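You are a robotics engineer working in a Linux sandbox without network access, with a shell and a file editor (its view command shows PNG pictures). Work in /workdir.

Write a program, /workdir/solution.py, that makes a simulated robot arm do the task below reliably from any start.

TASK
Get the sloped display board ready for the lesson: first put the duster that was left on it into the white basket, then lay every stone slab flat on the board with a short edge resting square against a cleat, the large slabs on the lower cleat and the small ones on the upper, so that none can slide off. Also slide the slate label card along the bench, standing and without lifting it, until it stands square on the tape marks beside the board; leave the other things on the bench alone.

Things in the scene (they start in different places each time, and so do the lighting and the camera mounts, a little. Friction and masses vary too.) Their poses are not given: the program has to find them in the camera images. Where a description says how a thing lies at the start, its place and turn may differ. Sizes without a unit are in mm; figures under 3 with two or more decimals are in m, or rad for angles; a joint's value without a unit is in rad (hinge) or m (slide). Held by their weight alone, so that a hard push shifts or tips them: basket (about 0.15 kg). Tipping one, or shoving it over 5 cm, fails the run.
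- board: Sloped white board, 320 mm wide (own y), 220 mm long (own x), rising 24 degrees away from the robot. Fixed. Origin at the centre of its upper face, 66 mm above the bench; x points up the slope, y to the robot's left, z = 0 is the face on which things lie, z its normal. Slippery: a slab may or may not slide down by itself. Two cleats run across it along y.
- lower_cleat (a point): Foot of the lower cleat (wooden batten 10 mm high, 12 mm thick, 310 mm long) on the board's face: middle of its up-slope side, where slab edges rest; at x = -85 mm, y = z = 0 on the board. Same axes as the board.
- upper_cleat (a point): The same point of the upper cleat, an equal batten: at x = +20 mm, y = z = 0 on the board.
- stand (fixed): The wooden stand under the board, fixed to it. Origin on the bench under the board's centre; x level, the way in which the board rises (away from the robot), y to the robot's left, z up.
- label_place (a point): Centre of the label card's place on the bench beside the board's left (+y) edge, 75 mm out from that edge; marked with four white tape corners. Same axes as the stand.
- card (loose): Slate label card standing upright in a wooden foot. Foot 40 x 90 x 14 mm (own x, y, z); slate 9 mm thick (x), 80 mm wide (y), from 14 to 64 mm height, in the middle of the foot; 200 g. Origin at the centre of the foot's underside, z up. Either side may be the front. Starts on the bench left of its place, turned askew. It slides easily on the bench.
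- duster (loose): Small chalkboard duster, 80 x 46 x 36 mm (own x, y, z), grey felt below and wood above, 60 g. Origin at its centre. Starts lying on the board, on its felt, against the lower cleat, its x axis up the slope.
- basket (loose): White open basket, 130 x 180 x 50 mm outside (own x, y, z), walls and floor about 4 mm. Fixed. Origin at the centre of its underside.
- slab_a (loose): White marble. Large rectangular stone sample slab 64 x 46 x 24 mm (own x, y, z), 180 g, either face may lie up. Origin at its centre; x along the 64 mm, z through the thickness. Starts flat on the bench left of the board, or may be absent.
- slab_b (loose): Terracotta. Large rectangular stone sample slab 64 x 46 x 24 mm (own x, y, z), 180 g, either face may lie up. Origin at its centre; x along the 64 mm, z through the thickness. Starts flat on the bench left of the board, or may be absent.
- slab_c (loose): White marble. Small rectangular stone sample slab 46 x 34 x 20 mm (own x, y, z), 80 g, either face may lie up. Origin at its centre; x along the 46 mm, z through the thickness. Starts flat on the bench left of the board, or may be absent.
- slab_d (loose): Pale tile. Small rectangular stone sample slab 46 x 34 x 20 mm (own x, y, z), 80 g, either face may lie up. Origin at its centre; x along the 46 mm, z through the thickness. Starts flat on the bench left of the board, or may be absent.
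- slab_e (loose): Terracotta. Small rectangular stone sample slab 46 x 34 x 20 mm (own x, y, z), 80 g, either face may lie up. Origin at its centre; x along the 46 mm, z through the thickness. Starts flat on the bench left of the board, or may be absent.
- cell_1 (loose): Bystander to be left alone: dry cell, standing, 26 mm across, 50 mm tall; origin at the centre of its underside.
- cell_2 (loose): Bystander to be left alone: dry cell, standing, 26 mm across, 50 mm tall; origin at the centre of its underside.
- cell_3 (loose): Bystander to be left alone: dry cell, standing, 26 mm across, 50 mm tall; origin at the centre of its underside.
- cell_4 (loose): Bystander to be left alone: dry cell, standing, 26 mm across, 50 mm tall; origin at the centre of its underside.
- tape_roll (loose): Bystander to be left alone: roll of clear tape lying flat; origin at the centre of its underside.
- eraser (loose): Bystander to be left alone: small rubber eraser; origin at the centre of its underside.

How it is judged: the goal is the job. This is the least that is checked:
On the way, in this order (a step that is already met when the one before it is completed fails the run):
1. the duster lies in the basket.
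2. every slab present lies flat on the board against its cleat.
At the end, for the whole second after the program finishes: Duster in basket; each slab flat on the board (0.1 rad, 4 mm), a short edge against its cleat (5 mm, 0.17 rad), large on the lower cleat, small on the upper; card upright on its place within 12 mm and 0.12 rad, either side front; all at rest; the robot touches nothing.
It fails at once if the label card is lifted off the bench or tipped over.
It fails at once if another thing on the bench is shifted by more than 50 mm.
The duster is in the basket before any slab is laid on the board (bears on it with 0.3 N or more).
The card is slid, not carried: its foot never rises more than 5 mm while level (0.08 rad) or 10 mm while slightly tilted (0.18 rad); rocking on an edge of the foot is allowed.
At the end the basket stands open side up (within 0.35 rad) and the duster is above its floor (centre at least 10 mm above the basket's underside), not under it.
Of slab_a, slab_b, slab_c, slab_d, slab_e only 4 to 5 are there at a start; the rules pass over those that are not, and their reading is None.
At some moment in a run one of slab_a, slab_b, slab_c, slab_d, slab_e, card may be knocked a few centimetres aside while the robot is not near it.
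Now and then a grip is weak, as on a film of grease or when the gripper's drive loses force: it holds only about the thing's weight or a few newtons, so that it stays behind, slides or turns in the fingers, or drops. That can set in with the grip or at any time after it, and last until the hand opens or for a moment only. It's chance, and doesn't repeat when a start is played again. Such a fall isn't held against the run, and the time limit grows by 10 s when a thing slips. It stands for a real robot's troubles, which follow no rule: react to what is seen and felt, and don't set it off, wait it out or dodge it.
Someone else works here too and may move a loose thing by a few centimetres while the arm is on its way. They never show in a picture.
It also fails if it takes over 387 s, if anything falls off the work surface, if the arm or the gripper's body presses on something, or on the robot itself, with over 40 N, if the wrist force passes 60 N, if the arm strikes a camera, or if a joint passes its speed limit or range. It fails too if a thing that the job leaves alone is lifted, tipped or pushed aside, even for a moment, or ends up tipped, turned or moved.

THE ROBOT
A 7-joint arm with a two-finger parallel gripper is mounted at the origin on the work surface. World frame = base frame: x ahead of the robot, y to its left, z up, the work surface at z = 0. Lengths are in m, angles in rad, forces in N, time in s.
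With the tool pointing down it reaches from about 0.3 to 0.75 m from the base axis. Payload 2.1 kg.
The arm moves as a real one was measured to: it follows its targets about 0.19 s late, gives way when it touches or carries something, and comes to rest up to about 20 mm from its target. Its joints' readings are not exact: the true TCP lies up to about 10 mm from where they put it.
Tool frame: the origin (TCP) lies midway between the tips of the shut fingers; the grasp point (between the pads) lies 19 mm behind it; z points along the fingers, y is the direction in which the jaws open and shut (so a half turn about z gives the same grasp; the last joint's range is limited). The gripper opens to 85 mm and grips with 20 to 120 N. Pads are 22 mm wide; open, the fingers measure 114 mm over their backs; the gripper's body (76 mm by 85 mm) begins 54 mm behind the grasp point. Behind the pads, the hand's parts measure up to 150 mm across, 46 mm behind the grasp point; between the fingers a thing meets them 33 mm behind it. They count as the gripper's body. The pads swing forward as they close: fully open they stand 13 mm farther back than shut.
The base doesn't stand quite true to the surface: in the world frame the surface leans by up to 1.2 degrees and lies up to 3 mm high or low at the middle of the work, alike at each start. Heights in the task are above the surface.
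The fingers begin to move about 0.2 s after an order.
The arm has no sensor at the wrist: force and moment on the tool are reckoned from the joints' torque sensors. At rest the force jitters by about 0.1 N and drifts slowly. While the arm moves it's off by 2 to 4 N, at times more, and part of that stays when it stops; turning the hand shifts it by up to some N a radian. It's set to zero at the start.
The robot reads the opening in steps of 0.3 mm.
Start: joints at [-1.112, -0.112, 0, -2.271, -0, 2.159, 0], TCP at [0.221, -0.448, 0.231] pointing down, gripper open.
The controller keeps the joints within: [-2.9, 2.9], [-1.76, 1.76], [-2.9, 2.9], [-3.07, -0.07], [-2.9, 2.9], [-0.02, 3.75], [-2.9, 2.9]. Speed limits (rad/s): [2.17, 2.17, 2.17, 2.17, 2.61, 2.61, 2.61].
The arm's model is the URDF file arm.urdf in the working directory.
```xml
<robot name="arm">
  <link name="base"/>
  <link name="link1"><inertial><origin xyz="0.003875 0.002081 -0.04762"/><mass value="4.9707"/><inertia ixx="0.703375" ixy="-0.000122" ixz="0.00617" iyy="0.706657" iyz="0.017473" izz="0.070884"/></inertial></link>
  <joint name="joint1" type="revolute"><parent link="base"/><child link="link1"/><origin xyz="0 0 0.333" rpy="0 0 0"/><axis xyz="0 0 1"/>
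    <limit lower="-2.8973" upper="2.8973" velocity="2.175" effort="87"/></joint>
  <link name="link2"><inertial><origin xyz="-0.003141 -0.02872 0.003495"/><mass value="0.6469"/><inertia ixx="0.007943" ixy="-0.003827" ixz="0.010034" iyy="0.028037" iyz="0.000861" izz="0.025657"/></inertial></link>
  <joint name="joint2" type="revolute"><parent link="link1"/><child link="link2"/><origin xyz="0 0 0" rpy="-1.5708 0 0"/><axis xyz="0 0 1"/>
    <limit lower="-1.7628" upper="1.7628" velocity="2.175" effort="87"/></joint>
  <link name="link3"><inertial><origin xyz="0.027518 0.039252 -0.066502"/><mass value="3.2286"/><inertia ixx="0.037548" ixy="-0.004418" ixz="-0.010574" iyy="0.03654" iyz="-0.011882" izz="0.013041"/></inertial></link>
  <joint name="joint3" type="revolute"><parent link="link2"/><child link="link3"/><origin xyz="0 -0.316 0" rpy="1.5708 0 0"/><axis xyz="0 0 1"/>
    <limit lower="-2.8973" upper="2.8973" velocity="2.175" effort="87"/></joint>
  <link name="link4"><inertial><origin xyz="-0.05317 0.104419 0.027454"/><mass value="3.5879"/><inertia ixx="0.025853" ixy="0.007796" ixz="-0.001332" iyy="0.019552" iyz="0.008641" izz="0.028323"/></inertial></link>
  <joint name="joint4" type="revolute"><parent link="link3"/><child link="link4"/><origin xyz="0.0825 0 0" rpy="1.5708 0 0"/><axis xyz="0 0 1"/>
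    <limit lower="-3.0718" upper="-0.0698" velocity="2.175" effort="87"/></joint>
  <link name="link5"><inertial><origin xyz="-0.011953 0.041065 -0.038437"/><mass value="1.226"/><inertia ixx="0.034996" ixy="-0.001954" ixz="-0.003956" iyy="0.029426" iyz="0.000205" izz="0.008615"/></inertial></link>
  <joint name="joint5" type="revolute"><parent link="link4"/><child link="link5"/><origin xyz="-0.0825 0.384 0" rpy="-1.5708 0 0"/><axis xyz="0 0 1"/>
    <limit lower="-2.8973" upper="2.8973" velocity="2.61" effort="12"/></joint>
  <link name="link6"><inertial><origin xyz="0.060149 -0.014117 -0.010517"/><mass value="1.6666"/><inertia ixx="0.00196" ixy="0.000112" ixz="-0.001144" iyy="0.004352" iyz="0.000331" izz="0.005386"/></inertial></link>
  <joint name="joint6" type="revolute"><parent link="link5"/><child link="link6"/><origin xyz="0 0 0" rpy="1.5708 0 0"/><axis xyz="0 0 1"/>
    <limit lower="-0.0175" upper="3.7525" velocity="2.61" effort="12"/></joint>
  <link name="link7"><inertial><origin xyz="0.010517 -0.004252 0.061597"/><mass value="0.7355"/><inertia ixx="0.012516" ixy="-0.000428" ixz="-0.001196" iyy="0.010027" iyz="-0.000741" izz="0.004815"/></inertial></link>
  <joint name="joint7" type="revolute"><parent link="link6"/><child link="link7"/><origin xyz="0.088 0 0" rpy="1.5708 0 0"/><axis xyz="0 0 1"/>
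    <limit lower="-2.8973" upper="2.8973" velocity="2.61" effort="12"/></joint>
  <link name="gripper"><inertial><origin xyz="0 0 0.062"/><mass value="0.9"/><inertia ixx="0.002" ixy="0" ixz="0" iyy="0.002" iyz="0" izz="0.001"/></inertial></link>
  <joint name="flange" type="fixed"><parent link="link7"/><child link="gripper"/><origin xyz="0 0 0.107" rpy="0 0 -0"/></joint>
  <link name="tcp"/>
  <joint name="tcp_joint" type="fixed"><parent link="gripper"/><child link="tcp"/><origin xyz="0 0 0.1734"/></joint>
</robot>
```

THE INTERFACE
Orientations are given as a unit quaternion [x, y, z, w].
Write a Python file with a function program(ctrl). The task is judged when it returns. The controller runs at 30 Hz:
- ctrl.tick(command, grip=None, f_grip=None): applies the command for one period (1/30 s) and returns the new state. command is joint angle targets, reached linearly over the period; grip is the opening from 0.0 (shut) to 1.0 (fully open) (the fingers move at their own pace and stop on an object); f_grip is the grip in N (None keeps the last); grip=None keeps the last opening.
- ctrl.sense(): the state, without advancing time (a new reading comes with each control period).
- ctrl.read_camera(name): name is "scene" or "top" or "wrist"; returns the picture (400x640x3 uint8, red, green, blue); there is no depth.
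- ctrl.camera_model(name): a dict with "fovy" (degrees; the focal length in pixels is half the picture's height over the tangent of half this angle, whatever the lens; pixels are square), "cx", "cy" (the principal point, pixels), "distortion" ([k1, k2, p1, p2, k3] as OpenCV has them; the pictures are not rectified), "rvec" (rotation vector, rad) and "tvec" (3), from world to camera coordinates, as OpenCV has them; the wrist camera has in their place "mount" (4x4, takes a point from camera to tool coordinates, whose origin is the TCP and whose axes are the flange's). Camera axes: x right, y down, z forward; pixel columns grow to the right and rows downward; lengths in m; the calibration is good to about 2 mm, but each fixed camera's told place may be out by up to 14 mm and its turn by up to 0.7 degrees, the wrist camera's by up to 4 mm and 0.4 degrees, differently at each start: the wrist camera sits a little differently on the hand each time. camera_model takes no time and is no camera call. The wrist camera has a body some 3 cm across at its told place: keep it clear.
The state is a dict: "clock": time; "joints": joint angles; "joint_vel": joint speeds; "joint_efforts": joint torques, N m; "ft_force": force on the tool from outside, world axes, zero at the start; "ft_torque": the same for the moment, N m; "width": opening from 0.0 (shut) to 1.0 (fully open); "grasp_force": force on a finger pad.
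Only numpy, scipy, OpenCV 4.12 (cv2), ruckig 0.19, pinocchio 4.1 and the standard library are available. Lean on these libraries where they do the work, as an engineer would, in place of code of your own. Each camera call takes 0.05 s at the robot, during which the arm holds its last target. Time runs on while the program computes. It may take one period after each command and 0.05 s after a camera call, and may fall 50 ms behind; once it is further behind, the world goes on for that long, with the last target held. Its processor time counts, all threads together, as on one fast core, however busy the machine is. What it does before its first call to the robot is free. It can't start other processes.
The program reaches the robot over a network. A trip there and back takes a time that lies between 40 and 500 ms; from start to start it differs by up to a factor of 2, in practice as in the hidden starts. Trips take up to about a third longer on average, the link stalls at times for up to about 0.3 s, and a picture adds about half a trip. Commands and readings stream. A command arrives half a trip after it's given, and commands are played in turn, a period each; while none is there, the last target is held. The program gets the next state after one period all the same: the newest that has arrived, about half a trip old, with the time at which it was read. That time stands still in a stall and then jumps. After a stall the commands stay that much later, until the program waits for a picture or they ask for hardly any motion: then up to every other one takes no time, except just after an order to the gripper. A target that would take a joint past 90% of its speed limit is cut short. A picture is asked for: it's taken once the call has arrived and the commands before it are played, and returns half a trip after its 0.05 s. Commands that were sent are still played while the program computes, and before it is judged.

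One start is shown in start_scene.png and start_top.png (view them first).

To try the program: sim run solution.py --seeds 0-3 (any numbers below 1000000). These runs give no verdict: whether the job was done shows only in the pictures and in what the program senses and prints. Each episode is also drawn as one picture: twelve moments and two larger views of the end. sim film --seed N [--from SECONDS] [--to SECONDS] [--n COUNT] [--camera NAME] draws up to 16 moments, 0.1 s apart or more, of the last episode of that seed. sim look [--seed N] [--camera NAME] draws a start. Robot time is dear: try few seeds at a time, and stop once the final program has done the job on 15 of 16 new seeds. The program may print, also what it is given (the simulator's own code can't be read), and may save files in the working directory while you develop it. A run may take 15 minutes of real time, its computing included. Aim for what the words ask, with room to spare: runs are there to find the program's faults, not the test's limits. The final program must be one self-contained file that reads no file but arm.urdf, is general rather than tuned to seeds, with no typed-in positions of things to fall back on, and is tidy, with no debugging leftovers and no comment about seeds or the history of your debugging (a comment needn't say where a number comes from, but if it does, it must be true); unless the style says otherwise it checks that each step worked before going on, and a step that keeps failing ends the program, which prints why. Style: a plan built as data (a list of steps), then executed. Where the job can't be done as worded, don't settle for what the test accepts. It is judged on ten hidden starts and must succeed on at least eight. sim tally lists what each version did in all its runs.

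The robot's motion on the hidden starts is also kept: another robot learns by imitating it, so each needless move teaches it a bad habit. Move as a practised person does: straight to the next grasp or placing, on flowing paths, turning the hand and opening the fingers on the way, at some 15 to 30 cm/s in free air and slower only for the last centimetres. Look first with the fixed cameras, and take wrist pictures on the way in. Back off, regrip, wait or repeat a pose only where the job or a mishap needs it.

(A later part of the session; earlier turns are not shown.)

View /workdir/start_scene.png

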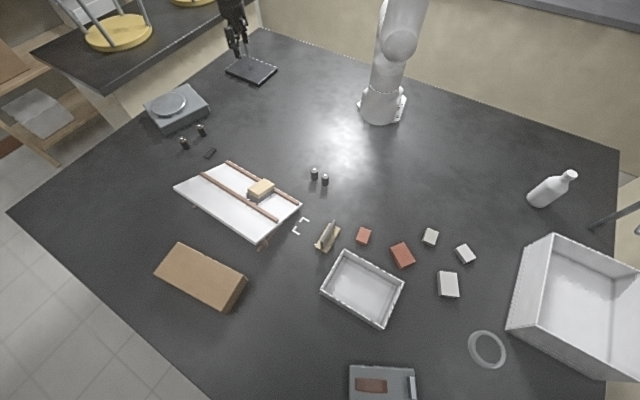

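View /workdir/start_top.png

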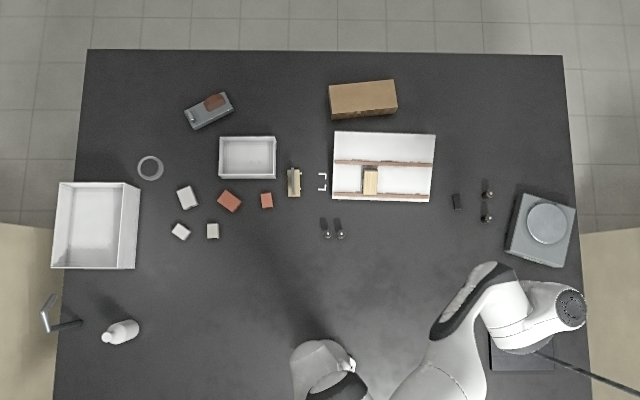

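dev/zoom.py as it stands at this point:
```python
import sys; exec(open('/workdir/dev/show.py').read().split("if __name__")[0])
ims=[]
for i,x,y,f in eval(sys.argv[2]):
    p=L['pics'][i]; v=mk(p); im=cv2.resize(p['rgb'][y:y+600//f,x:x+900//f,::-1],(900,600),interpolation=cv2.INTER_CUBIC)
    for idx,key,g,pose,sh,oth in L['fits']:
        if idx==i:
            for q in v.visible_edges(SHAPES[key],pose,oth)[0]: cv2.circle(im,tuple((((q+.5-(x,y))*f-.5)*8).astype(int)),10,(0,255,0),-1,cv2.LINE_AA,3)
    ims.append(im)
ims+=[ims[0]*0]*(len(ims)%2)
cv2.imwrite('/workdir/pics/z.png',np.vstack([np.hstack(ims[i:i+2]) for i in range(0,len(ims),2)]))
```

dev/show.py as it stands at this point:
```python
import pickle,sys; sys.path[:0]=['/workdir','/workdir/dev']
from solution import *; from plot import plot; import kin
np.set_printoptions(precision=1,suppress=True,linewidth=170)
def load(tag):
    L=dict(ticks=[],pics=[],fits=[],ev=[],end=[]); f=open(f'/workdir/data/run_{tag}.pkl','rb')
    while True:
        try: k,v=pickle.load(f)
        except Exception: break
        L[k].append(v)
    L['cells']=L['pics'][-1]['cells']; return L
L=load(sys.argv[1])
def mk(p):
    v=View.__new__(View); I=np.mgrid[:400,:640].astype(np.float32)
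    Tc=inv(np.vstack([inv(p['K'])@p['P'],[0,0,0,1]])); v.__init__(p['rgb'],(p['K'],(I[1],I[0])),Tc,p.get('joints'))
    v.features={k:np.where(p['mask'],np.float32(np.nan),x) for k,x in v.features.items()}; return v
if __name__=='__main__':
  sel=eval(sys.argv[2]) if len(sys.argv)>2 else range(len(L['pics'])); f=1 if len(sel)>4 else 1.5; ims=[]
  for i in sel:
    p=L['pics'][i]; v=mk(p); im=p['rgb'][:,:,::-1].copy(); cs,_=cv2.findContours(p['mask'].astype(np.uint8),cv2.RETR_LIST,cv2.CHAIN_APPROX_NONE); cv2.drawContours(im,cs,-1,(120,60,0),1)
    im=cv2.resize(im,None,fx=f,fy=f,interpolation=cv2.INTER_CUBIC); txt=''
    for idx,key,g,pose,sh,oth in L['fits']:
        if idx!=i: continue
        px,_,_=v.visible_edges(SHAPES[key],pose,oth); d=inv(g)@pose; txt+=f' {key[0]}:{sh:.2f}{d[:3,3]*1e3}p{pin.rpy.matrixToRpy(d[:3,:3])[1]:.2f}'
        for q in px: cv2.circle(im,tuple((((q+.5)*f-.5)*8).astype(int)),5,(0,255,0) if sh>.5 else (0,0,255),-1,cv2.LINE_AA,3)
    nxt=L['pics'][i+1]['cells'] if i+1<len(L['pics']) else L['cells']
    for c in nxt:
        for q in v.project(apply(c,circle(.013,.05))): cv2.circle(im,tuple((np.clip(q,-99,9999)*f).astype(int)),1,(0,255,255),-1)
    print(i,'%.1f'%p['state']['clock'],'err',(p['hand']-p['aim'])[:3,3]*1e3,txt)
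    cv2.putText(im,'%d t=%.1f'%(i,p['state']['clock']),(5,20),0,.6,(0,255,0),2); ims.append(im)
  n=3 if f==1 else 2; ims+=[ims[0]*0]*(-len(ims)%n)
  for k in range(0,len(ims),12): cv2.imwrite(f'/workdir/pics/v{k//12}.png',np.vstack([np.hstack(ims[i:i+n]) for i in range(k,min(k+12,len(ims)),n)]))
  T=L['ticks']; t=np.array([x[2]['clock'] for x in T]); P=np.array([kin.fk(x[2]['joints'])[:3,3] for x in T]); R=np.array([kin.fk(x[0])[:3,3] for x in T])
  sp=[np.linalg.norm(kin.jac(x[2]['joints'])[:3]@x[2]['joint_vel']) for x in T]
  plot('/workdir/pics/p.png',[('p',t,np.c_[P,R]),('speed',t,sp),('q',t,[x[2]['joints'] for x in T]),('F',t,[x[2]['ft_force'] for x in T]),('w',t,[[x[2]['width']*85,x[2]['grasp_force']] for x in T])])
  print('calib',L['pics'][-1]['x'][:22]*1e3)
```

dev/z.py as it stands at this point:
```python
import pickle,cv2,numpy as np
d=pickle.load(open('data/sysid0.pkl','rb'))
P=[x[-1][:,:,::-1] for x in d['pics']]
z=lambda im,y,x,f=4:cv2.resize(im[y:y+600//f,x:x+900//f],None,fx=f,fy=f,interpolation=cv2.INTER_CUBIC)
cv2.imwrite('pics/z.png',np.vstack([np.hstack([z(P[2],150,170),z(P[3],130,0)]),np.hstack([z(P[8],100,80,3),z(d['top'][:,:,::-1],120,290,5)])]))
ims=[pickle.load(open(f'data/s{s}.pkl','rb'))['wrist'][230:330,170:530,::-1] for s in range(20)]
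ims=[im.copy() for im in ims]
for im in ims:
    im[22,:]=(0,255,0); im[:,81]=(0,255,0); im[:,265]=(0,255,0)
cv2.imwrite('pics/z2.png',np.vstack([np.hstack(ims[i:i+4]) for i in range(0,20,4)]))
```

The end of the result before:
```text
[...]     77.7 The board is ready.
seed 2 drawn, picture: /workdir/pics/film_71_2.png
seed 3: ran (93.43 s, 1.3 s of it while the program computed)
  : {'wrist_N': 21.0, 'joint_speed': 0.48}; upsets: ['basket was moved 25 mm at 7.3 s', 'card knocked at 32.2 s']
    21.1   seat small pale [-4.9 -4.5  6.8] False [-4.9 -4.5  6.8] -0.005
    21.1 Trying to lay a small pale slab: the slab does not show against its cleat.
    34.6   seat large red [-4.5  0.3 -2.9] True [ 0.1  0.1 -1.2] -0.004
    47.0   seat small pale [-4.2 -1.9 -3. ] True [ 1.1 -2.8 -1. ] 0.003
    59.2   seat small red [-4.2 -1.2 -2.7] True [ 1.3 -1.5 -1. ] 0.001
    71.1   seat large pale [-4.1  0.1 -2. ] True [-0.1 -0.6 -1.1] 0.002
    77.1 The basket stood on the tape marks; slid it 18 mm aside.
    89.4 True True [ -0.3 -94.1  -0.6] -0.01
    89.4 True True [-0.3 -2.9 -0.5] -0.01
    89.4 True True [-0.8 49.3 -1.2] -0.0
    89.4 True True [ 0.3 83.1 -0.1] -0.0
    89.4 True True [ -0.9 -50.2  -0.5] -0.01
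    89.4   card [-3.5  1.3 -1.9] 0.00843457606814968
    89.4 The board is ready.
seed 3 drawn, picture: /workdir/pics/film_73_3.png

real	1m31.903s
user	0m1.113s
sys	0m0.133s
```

```bash
cd /workdir; python3 dev/show.py 2 | cut -c1-260 | head -16; cp pics/v0.png pics/a.png; python3 dev/show.py 1 "[10,11,12,16,17,18,19,20,21,22,23,24]" | cut -c1-250; cp pics/v0.png pics/b.png;  python3 dev/show.py 3 "[5,6]" | cut -c1-250
```

View /workdir/pics/a.png

View /workdir/pics/b.png

```text
0 0.3 err [-0. -0.  0.]  board:0.91[-1.8 -5.6  0. ]p0.00 basket:0.94[4.7 3.2 0. ]p0.00 duster:0.84[ 6.3 -0.7  0. ]p-0.00 duster:0.07[-4.1  8.8  0. ]p-0.00 duster:0.00[0. 0. 0.]p-0.00 duster:0.84[ 6.3 -0.7  0. ]p-0.00 small:0.98[-0.  -1.8  0. ]p0.00 large:0.86[
1 3.0 err [-2.6  1.3 -3.7]  board:0.91[ 0.2 -0.  -2.6]p0.00 duster:0.91[ 4.8 -0.2  0. ]p0.00 duster:0.27[-6.1 -8.4  0. ]p-0.00 duster:0.00[0. 0. 0.]p0.00 duster:0.91[ 4.8 -0.2  0. ]p0.00
2 8.2 err [ 2.1 -0.2 -0.3]  duster:0.94[ 2.1 -0.2  0.9]p-0.01 basket:1.00[-0.3 -1.2 -1.1]p-0.00
3 10.6 err [-0.4 -0.9 -0.3] 
4 13.0 err [-0.2  1.5 -0.3]  large:1.00[-2.   0.5  2.6]p-0.00
5 18.9 err [-2.2  1.  -3.5]  large:0.59[-3.5  0.5  1.9]p-0.02 board:1.00[-0.4 -1.   2.4]p-0.00
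6 21.5 err [-4.  -0.4 -1.3]  large:0.72[-3.6  0.  -1.3]p0.00
7 23.0 err [-0.6 -1.1  1.2]  board:0.91[0.4 0.4 0.2]p-0.00 large:0.70[-0.2  0.1 -0.6]p-0.00 large:0.89[ 0.8  1.3 -0.8]p-0.00 large:0.96[ 1.   0.9 -1.8]p-0.01 large:0.56[-0.3 -0.6 -0.4]p-0.00 large:0.70[-0.4 -1.7 -4.1]p0.06 large:0.51[-0.4 -1.4 -0. ]p0.00 large
8 26.7 err [-1.7 -0.4 -2.9]  small:0.99[-1.5 -0.1 -1.6]p0.00 small:0.91[ 0.1  0.5 -5.1]p-0.00
9 30.3 err [1.2 1.2 3. ]  small:1.00[-0.7 -0.8  1. ]p0.00 small:0.99[-1.2 -1.1 -0.6]p-0.00
10 36.1 err [-0.4 -3.1 -0.7]  small:0.97[ 0.  -0.   2.8]p-0.12 board:0.79[-0.  -0.6 -3. ]p-0.00 large:0.74[-2.1  5.   0.5]p0.00
11 38.9 err [-5.2 -4.1  8. ]  small:0.50[3.4 0.9 0.9]p-0.00
12 40.4 err [-2.8 -0.4 -1.3]  board:0.72[-1.   0.4 -1.2]p0.00 small:0.81[4.  0.8 0.9]p-0.00 small:0.81[ 0.1 -0.9  0.8]p-0.00 small:1.00[0.7 1.2 7.9]p-0.01 small:0.53[-0.2  0.3 -0.1]p0.00 small:0.74[-1.8 -1.4 -1.1]p0.08 small:0.44[ 1.1 -1.3 -0.4]p0.00 small:0.5
13 45.0 err [-1.3  0.1 -2.3]  small:0.97[-0.2 -0.2 -0.5]p-0.00 small:0.99[ 2.  -0.7 -2.7]p0.00
14 50.9 err [ 0.1 -2.8 -0.9]  small:0.90[-1.8  0.2 -1.1]p0.02 board:0.91[-2.6 -0.3  0.4]p0.01 large:0.88[ 1.8 -6.2 -1.6]p-0.00 small:0.94[-0.6 -4.3 -1. ]p0.00
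15 53.4 err [-0.6  0.5 -3.2]  small:0.88[ 5.6 -0.6 -1.6]p-0.00
10 34.5 err [-0.2 -0.7 -2.8]  large:0.82[ 3.6 -0.4 -1.4]p-0.00
11 38.3 err [-1.5 -2.3 -3.1]  small:1.00[ 0.1 -0.7  0.7]p-0.00 small:0.84[-0.9  1.3 -2.9]p0.00
12 44.2 err [-0.  -2.5 -0.1]  small:0.89[-0.2 -0.3 -1. ]p-0.01 board:0.98[-0.5  0.  -0.2]p0.00 small:0.44[-0.5 -2.3 -0. ]p-0.00 small:0.44[-0.5 -2.3 -0. ]p-0.00 small:0.76[-0.6 -0.8 -0.8]p0.00 small:0.95[-0.2  1.5 -2.3]p-0.02 small:0.73[-0.9 -1.   0.
16 59.0 err [-1.4 -0.3 -2. ]  large:0.87[ 4.5 -0.9 -1.4]p-0.00
17 62.9 err [ 0.5 -1.1 -2.1]  small:0.88[-2.7  1.6  3.4]p-0.00
18 69.1 err [-0.6 -2.7 -0.1]  small:0.96[ 0.9 -0.  -0.9]p-0.01 board:0.98[-1.9  0.4  0.6]p-0.00 small:0.78[-0.4 -0.4 -0.9]p0.00 large:0.87[-0.6  1.9 -1.7]p-0.00
19 71.5 err [ 0.  -1.9 -3.6]  small:0.80[ 4.5 -1.4 -1.4]p-0.00
20 74.8 err [-3.6  0.  -3.5]  card:0.94[ 0.4 -0.4 -2.4]p-0.00 card:0.94[ 0.9  1.8 -2.2]p-0.00
21 78.7 err [ 0.9 -0.6 -1. ]  card:0.83[ 0.1 -0.  -0.9]p-0.00 marks:0.95[ 0.2 -0.3  0.9]p-0.00
22 82.5 err [ 0.4 -1.4 -0.2]  board:0.95[-0.9  0.6 -0.2]p-0.00 small:0.91[-0.4 -0.3 -0.5]p-0.00 large:0.94[ 0.5 -0.8 -0.5]p-0.00 small:0.97[-0.8  0.2 -0.2]p0.00 small:0.66[-0.4 -0.7 -0.1]p0.00 small:0.59[-0.4 -1.1 -0.2]p0.00 small:0.96[-0.9 -5.6 -0.1
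23 84.4 err [-1.7 -1.4 -0.6]  board:0.92[-0.  -0.  -0.4]p-0.00 small:0.66[ 0.   4.4 -0.5]p0.00 small:0.66[-0.9 -1.1 -0.5]p0.00 small:0.98[-1.   1.  -6.2]p0.03 small:0.47[-0.4 -0.7 -0.2]p-0.00 small:0.62[ 0.9 -1.6 -2.8]p-0.09 small:0.51[ 0.8 -0.7 -0.2
24 88.4 err [1.4 1.3 1.8]  board:0.91[-3.3 -2.7  6. ]p0.00 small:0.58[ 0.5 -3.8 -0.6]p-0.00 small:0.83[-0.6  0.5 -1. ]p-0.00 small:0.97[-0.2  0.2 -6.4]p-0.02 small:0.62[-0.1 -1.  -0. ]p-0.00 small:0.71[-0.3 -3.7 -1.1]p0.01 small:0.56[-0.4 -0.7 -0.6]p
calib [ 8.1  2.8  5.6 -0.9 22.7 -2.  22.6  3.4 -0.8 -1.3 -0.2 -0.3  0.7  8.3 -8.2  2.4  9.4  3.9  2.4 -1.6 -0.8  8.1]
5 18.9 err [ 0.2 -1.8 -0.5]  small:0.90[1.5 0.2 0.4]p-0.05 board:0.76[ 1.3 -2.1 -5.6]p-0.00
6 21.6 err [-5.7 -4.6  5.9]  small:0.42[6.4 1.7 0.4]p0.00
calib [-0.3  2.4  4.4 -1.  25.7 -2.3 13.9  0.7 -1.4 -1.2  0.7  0.2  0.8 -3.7  0.4  0.4  0.2 -5.4  1.8 -1.3  0.7  7.9]
```

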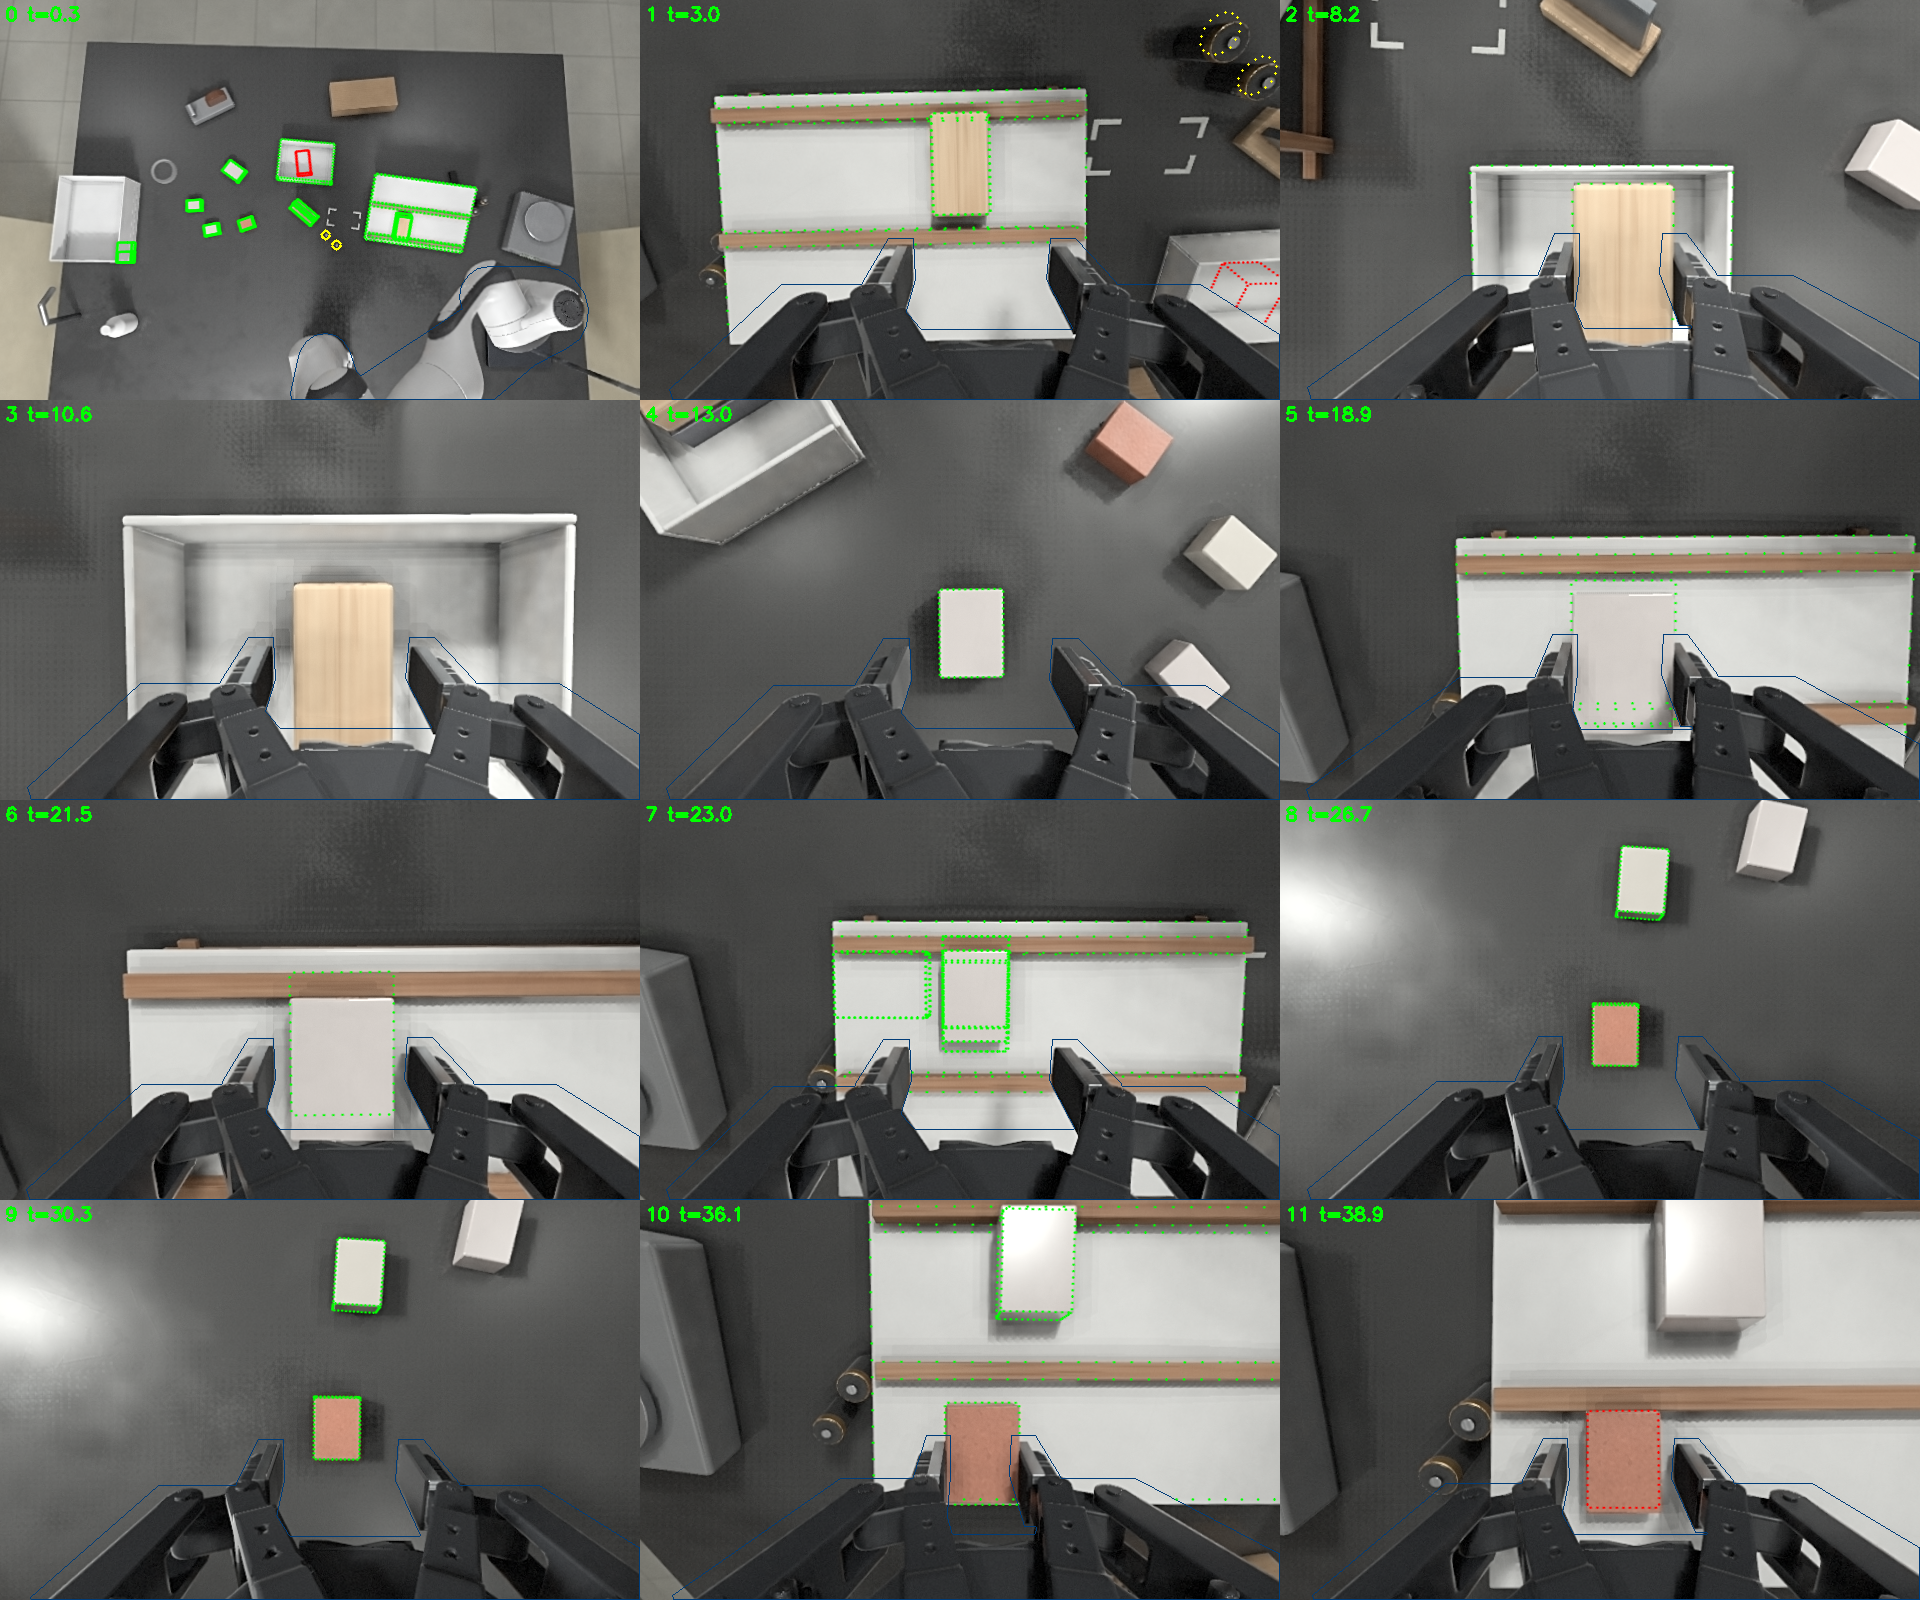

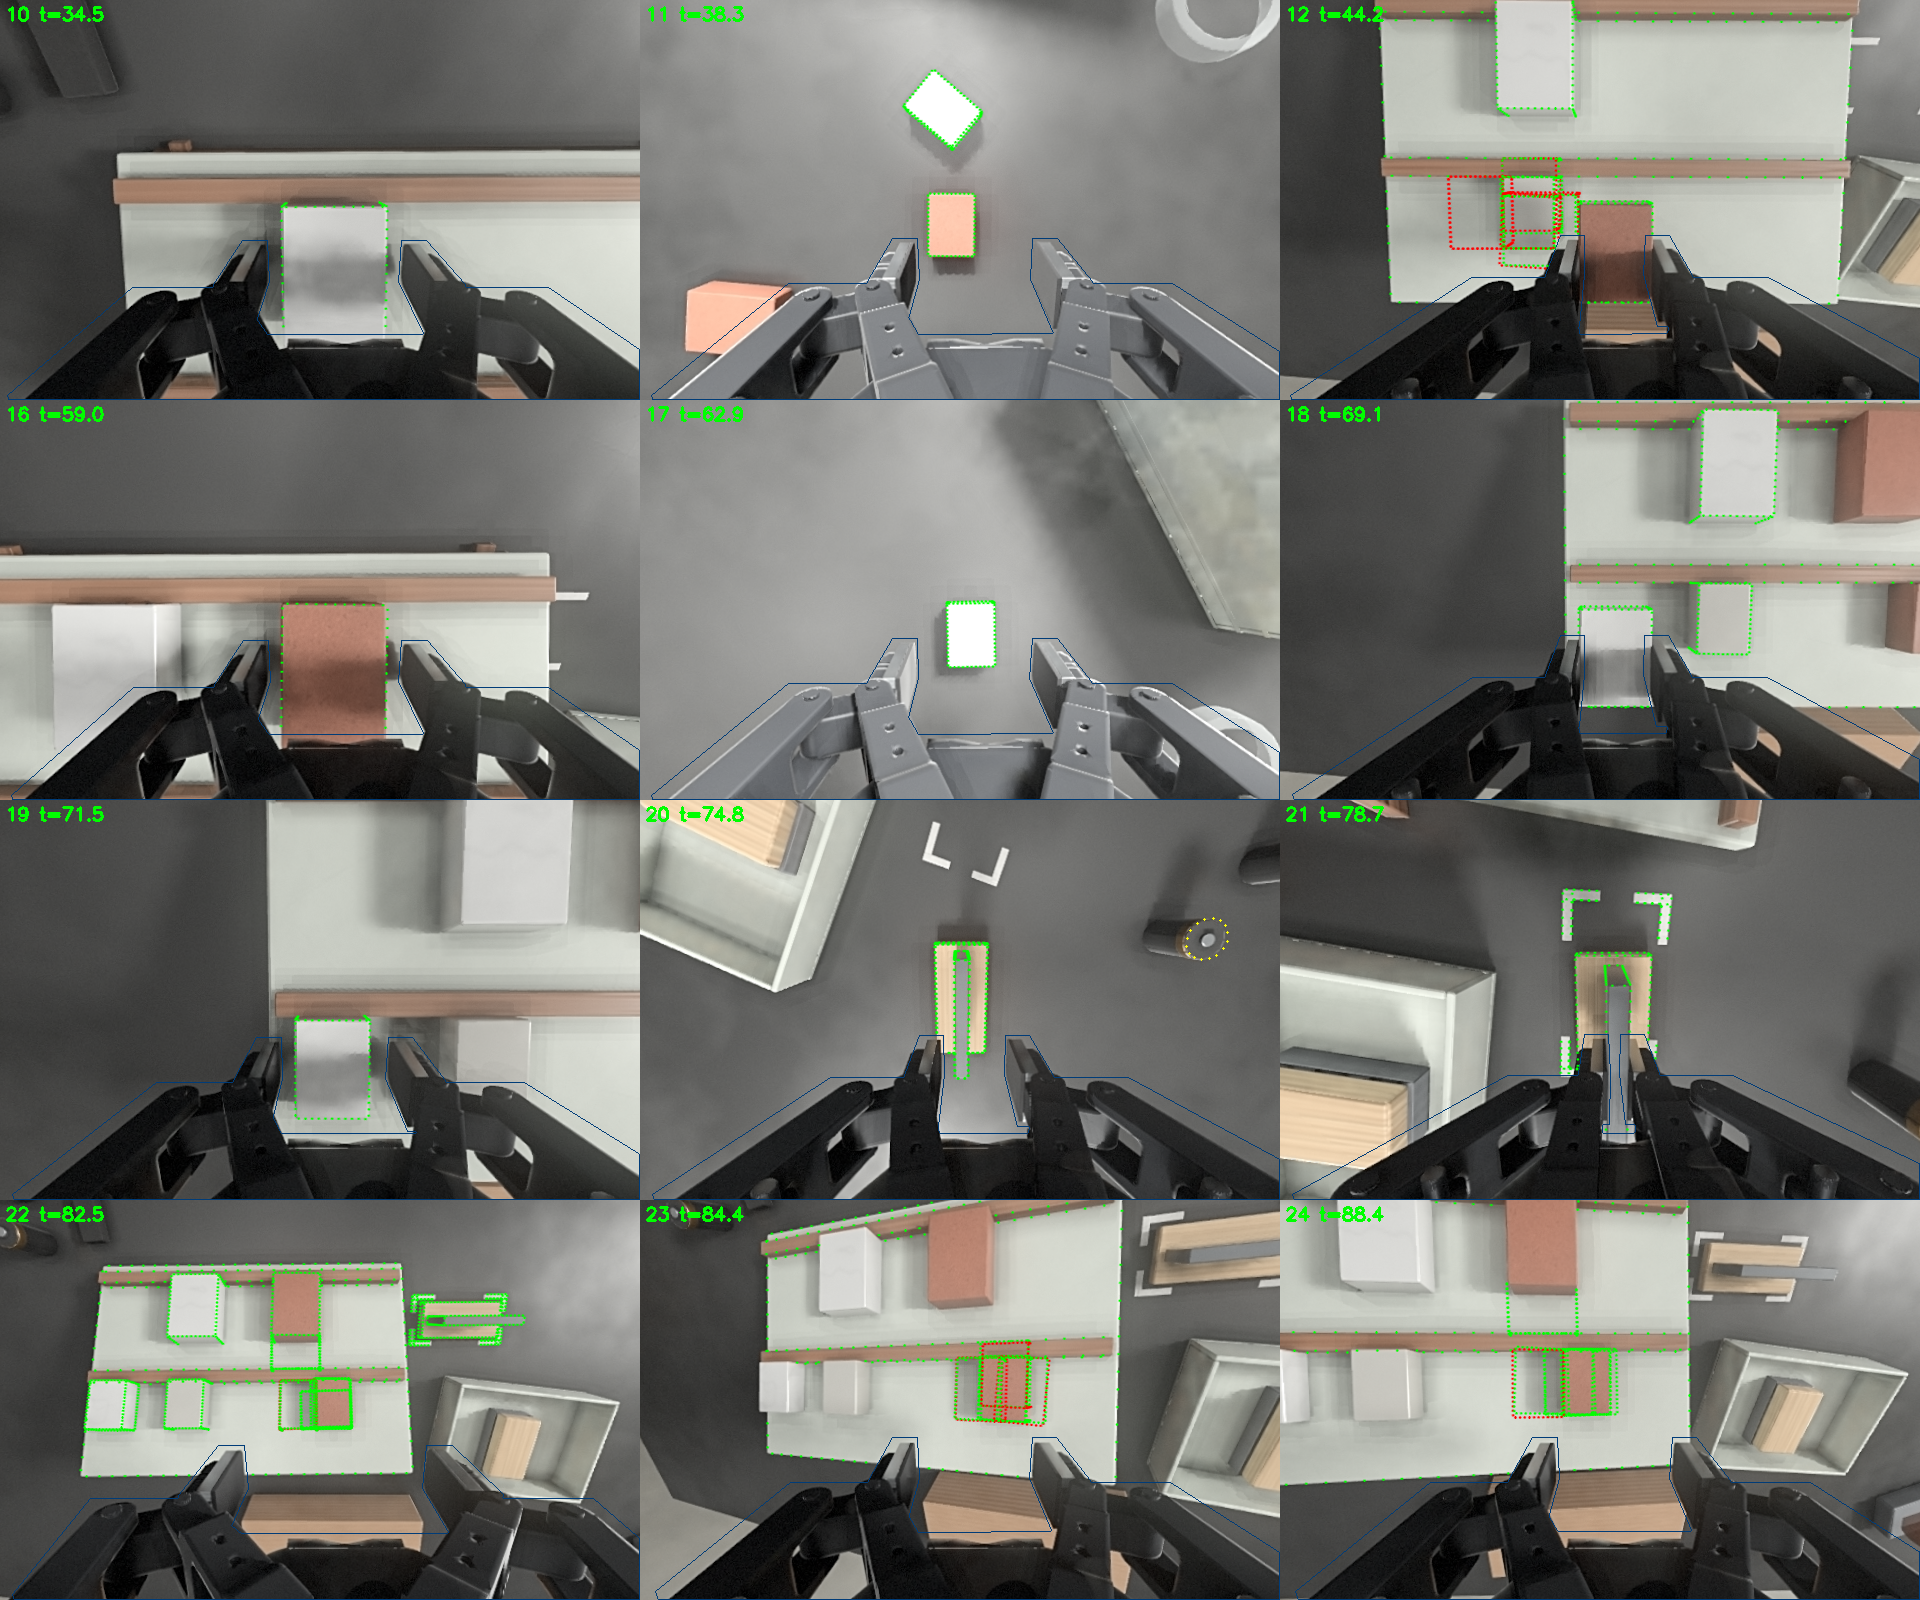

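```bash
cd /workdir; cat > dev/q.py <<'E'
import sys; exec(open('/workdir/dev/show.py').read().split("if __name__")[0])
a,b=float(sys.argv[2]),float(sys.argv[3])
for q,c,s,g in L['ticks']:
    if a<s['clock']<b: print('%.2f'%s['clock'],'g%.2f w%.1f f%.1f'%(g,s['width']*85,s['grasp_force']),s['ft_force'],kin.fk(s['joints'])[:3,3]*1e3,kin.fk(q)[:3,3]*1e3)
E
python3 dev/q.py 2 27.8 29; cat > dev/z.py <<'E'
import sys; exec(open('/workdir/dev/show.py').read().split("if __name__")[0])
ims=[]
for i,x,y,f in [(22,250,150,8),(24,200,120,6)]:
    p=L['pics'][i]; v=mk(p); im=cv2.resize(p['rgb'][y:y+600//f,x:x+900//f,::-1],None,fx=f,fy=f,interpolation=cv2.INTER_CUBIC); im2=im.copy()
    B=[f_[3] for f_ in L['fits'] if f_[0]==i and f_[1][0]=='board'][0]
    F=[f_ for f_ in L['fits'] if f_[0]==i and f_[1]==('small','red')]
    for f_ in F: d=inv(B@FACE)@f_[3]; print(i,round(f_[4],2),d[:3,3]*1e3,pin.rpy.matrixToRpy(d[:3,:3])*100)
    idx,key,g,pose,sh,oth=max(F,key=lambda f:f[4])
    for q in v.visible_edges(SHAPES[key],pose,oth)[0]: cv2.circle(im2,tuple((((q+.5-(x,y))*f-.5)*8).astype(int)),14,(0,255,0),-1,cv2.LINE_AA,3)
    ims.append(np.hstack([im[:590,:890],im2[:590,:890]]))
cv2.imwrite('pics/z.png',np.vstack(ims))
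E
python3 dev/z.py 1
```

View /workdir/pics/z.png

```text
27.81 g0.68 w58.0 f0.0 [-0.4 -1.2  0.3] [423.7 251.2  32.5] [426.8 253.9   2.7]
27.84 g0.68 w58.0 f0.0 [-1.2 -1.  -0.3] [423.6 251.1  29.2] [426.8 253.9   2. ]
27.89 g0.68 w58.0 f0.0 [ 0.2 -1.3  0.7] [423.5 251.2  24.3] [426.8 253.9   1.6]
27.93 g0.68 w58.0 f0.0 [-0.4 -0.4 -0.1] [423.5 251.3  21.2] [426.8 253.9   1.5]
27.96 g0.68 w58.0 f0.0 [ 0.9 -0.4  0.6] [423.5 251.3  18.1] [426.8 253.9   1.5]
28.00 g0.68 w58.0 f0.0 [ 0.7 -0.8 -0.5] [423.6 251.5  14.2] [426.8 253.9   1.5]
28.03 g0.68 w58.0 f0.0 [ 0.6 -0.3 -0.9] [423.7 251.6  11.2] [426.8 253.9   1.5]
28.07 g0.00 w58.0 f0.0 [ 0.8 -1.2  0.8] [423.8 251.7   8.4] [426.8 253.9   1.5]
28.11 g0.00 w58.0 f0.0 [ 0.2 -1.2  0.8] [424.  251.9   5.2] [426.8 253.9   1.5]
28.14 g0.00 w58.0 f0.0 [0.5 0.3 0.6] [424.2 252.1   3.1] [426.8 253.9   1.5]
28.18 g0.00 w58.0 f0.0 [-0.7 -1.5 -0.3] [424.4 252.2   1.4] [426.8 253.9   1.5]
28.21 g0.00 w58.0 f0.0 [-0.7 -0.7  0.7] [424.6 252.2   0.2] [426.8 253.9   1.5]
28.24 g0.00 w58.0 f3.8 [-3.2 -1.5  6.9] [424.7 252.2  -0.4] [426.8 253.9   1.5]
28.27 g0.00 w58.0 f2.3 [-4.1 -3.3  5.5] [424.8 252.3  -0.3] [426.8 253.9   1.5]
28.29 g0.00 w58.0 f1.7 [-4.3 -3.3  4.2] [424.9 252.3  -0.3] [426.8 253.9   1.5]
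28.32 g0.00 w58.0 f2.1 [-4.2 -3.1  4.2] [424.9 252.3  -0.3] [426.8 253.9   1.5]
28.36 g0.00 w58.0 f1.8 [-4. -3.  4.] [424.9 252.3  -0.3] [426.8 253.9   1.5]
28.36 g0.00 w58.0 f1.8 [-4. -3.  4.] [424.9 252.3  -0.3] [426.8 253.9   1.5]
28.42 g0.00 w58.0 f1.9 [-4.  -3.2  4.1] [424.9 252.3  -0.3] [426.8 253.9   1.5]
28.45 g0.68 w58.0 f1.8 [-3.7 -3.1  4. ] [424.9 252.3  -0.3] [426.8 253.9   1.5]
28.48 g0.68 w58.0 f2.0 [-3.5 -3.1  4. ] [424.9 252.3  -0.3] [426.8 253.9   1.5]
28.51 g0.68 w58.0 f1.8 [-3.4 -3.5  3.7] [424.9 252.3  -0.3] [426.8 253.9   1.5]
28.54 g0.68 w58.0 f1.9 [-3.3 -3.5  3.9] [424.9 252.3  -0.3] [426.8 253.9   1.5]
28.57 g0.68 w54.5 f2.8 [ 2.3 -0.2  3.9] [425.7 252.6   0.1] [426.8 253.9   1.5]
28.62 g0.68 w48.4 f0.3 [ 0.9 -0.4  1.4] [427.8 253.4   1.4] [426.8 253.9   1.5]
28.65 g0.68 w43.6 f3.8 [ 1.7 -1.9  7.2] [428.7 253.7   1.9] [426.8 253.9   1.5]
28.68 g0.68 w38.9 f2.7 [-0.  -2.9  4.1] [429.6 254.1   2.7] [426.8 253.9   1.5]
28.72 g0.68 w33.8 f5.1 [-1.8 -3.6  6.1] [429.9 254.2   3.2] [426.8 253.9   1.5]
28.75 g0.68 w32.5 f61.2 [ 0.2 -1.   0.3] [430.3 254.3   3.9] [426.8 253.9   1.5]
28.78 g0.68 w32.5 f61.2 [-0.1 -0.7 -0.2] [430.4 254.3   4.1] [426.8 253.9   1.5]
28.82 g0.68 w32.5 f61.2 [ 0.4 -1.  -0.5] [430.1 254.2   3.8] [426.8 253.9   1.5]
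28.86 g0.68 w32.5 f62.9 [ 1.9 -0.2  1.4] [429.9 254.2   3.6] [426.8 253.9   1.5]
28.89 g0.68 w32.5 f62.5 [ 1.8 -0.1  1.1] [429.9 254.2   3.6] [426.8 253.9   1.5]
28.94 g0.68 w32.5 f62.6 [ 0.9 -0.   1.1] [429.9 254.2   3.6] [426.8 253.9   1.6]
28.98 g0.68 w36.0 f0.0 [ 0.2 -0.1 -0.2] [429.8 254.1   3.6] [426.8 253.9   2. ]
22 0.66 [43.8 82.9 -0.1] [-0.   0.  -0.1]
22 0.59 [43.6 82.9 -0.2] [-0.   0.  -0.4]
22 0.96 [43.1 78.4 -0.1] [-29.9   4.2   0.8]
22 0.64 [-6.1 48.5 -0. ] [  -0.    -0.  -157.2]
22 0.66 [-7.  47.9 -1.5] [  -1.9   -3.4 -156.3]
22 0.5 [44.7 51.  -0.3] [-0.  -0.  -0.1]
22 0.58 [45.2 51.  -2.3] [ 0.5 -4.7 -0.7]
22 0.8 [49.2 76.9  0.1] [  0.   -0.  159.1]
22 0.71 [49.7 77.1  2.7] [  1.7  -1.8 158.4]
24 0.58 [43.5 81.2 -0.6] [ 0.  -0.  -0.2]
24 0.83 [43.4 76.5 -1. ] [-0.  -0.  -0.2]
24 0.97 [43.8 76.2 -6.4] [-8.2 -1.8 -2.4]
24 0.62 [-7.  48.1 -0. ] [  -0.    -0.  -156.8]
24 0.71 [-9.7 48.3 -1.1] [ -11.1    0.5 -157. ]
24 0.56 [43.6 65.3 -0.6] [-0.  -0.   0.9]
24 0.66 [41.5 67.9 -6.1] [16.9  9.9 -2.4]
24 0.5 [44. 44.  0.] [ 0.  0. -2.]
24 0.65 [43.6 42.9 -5. ] [-9.2 -9.8 -3.8]
```

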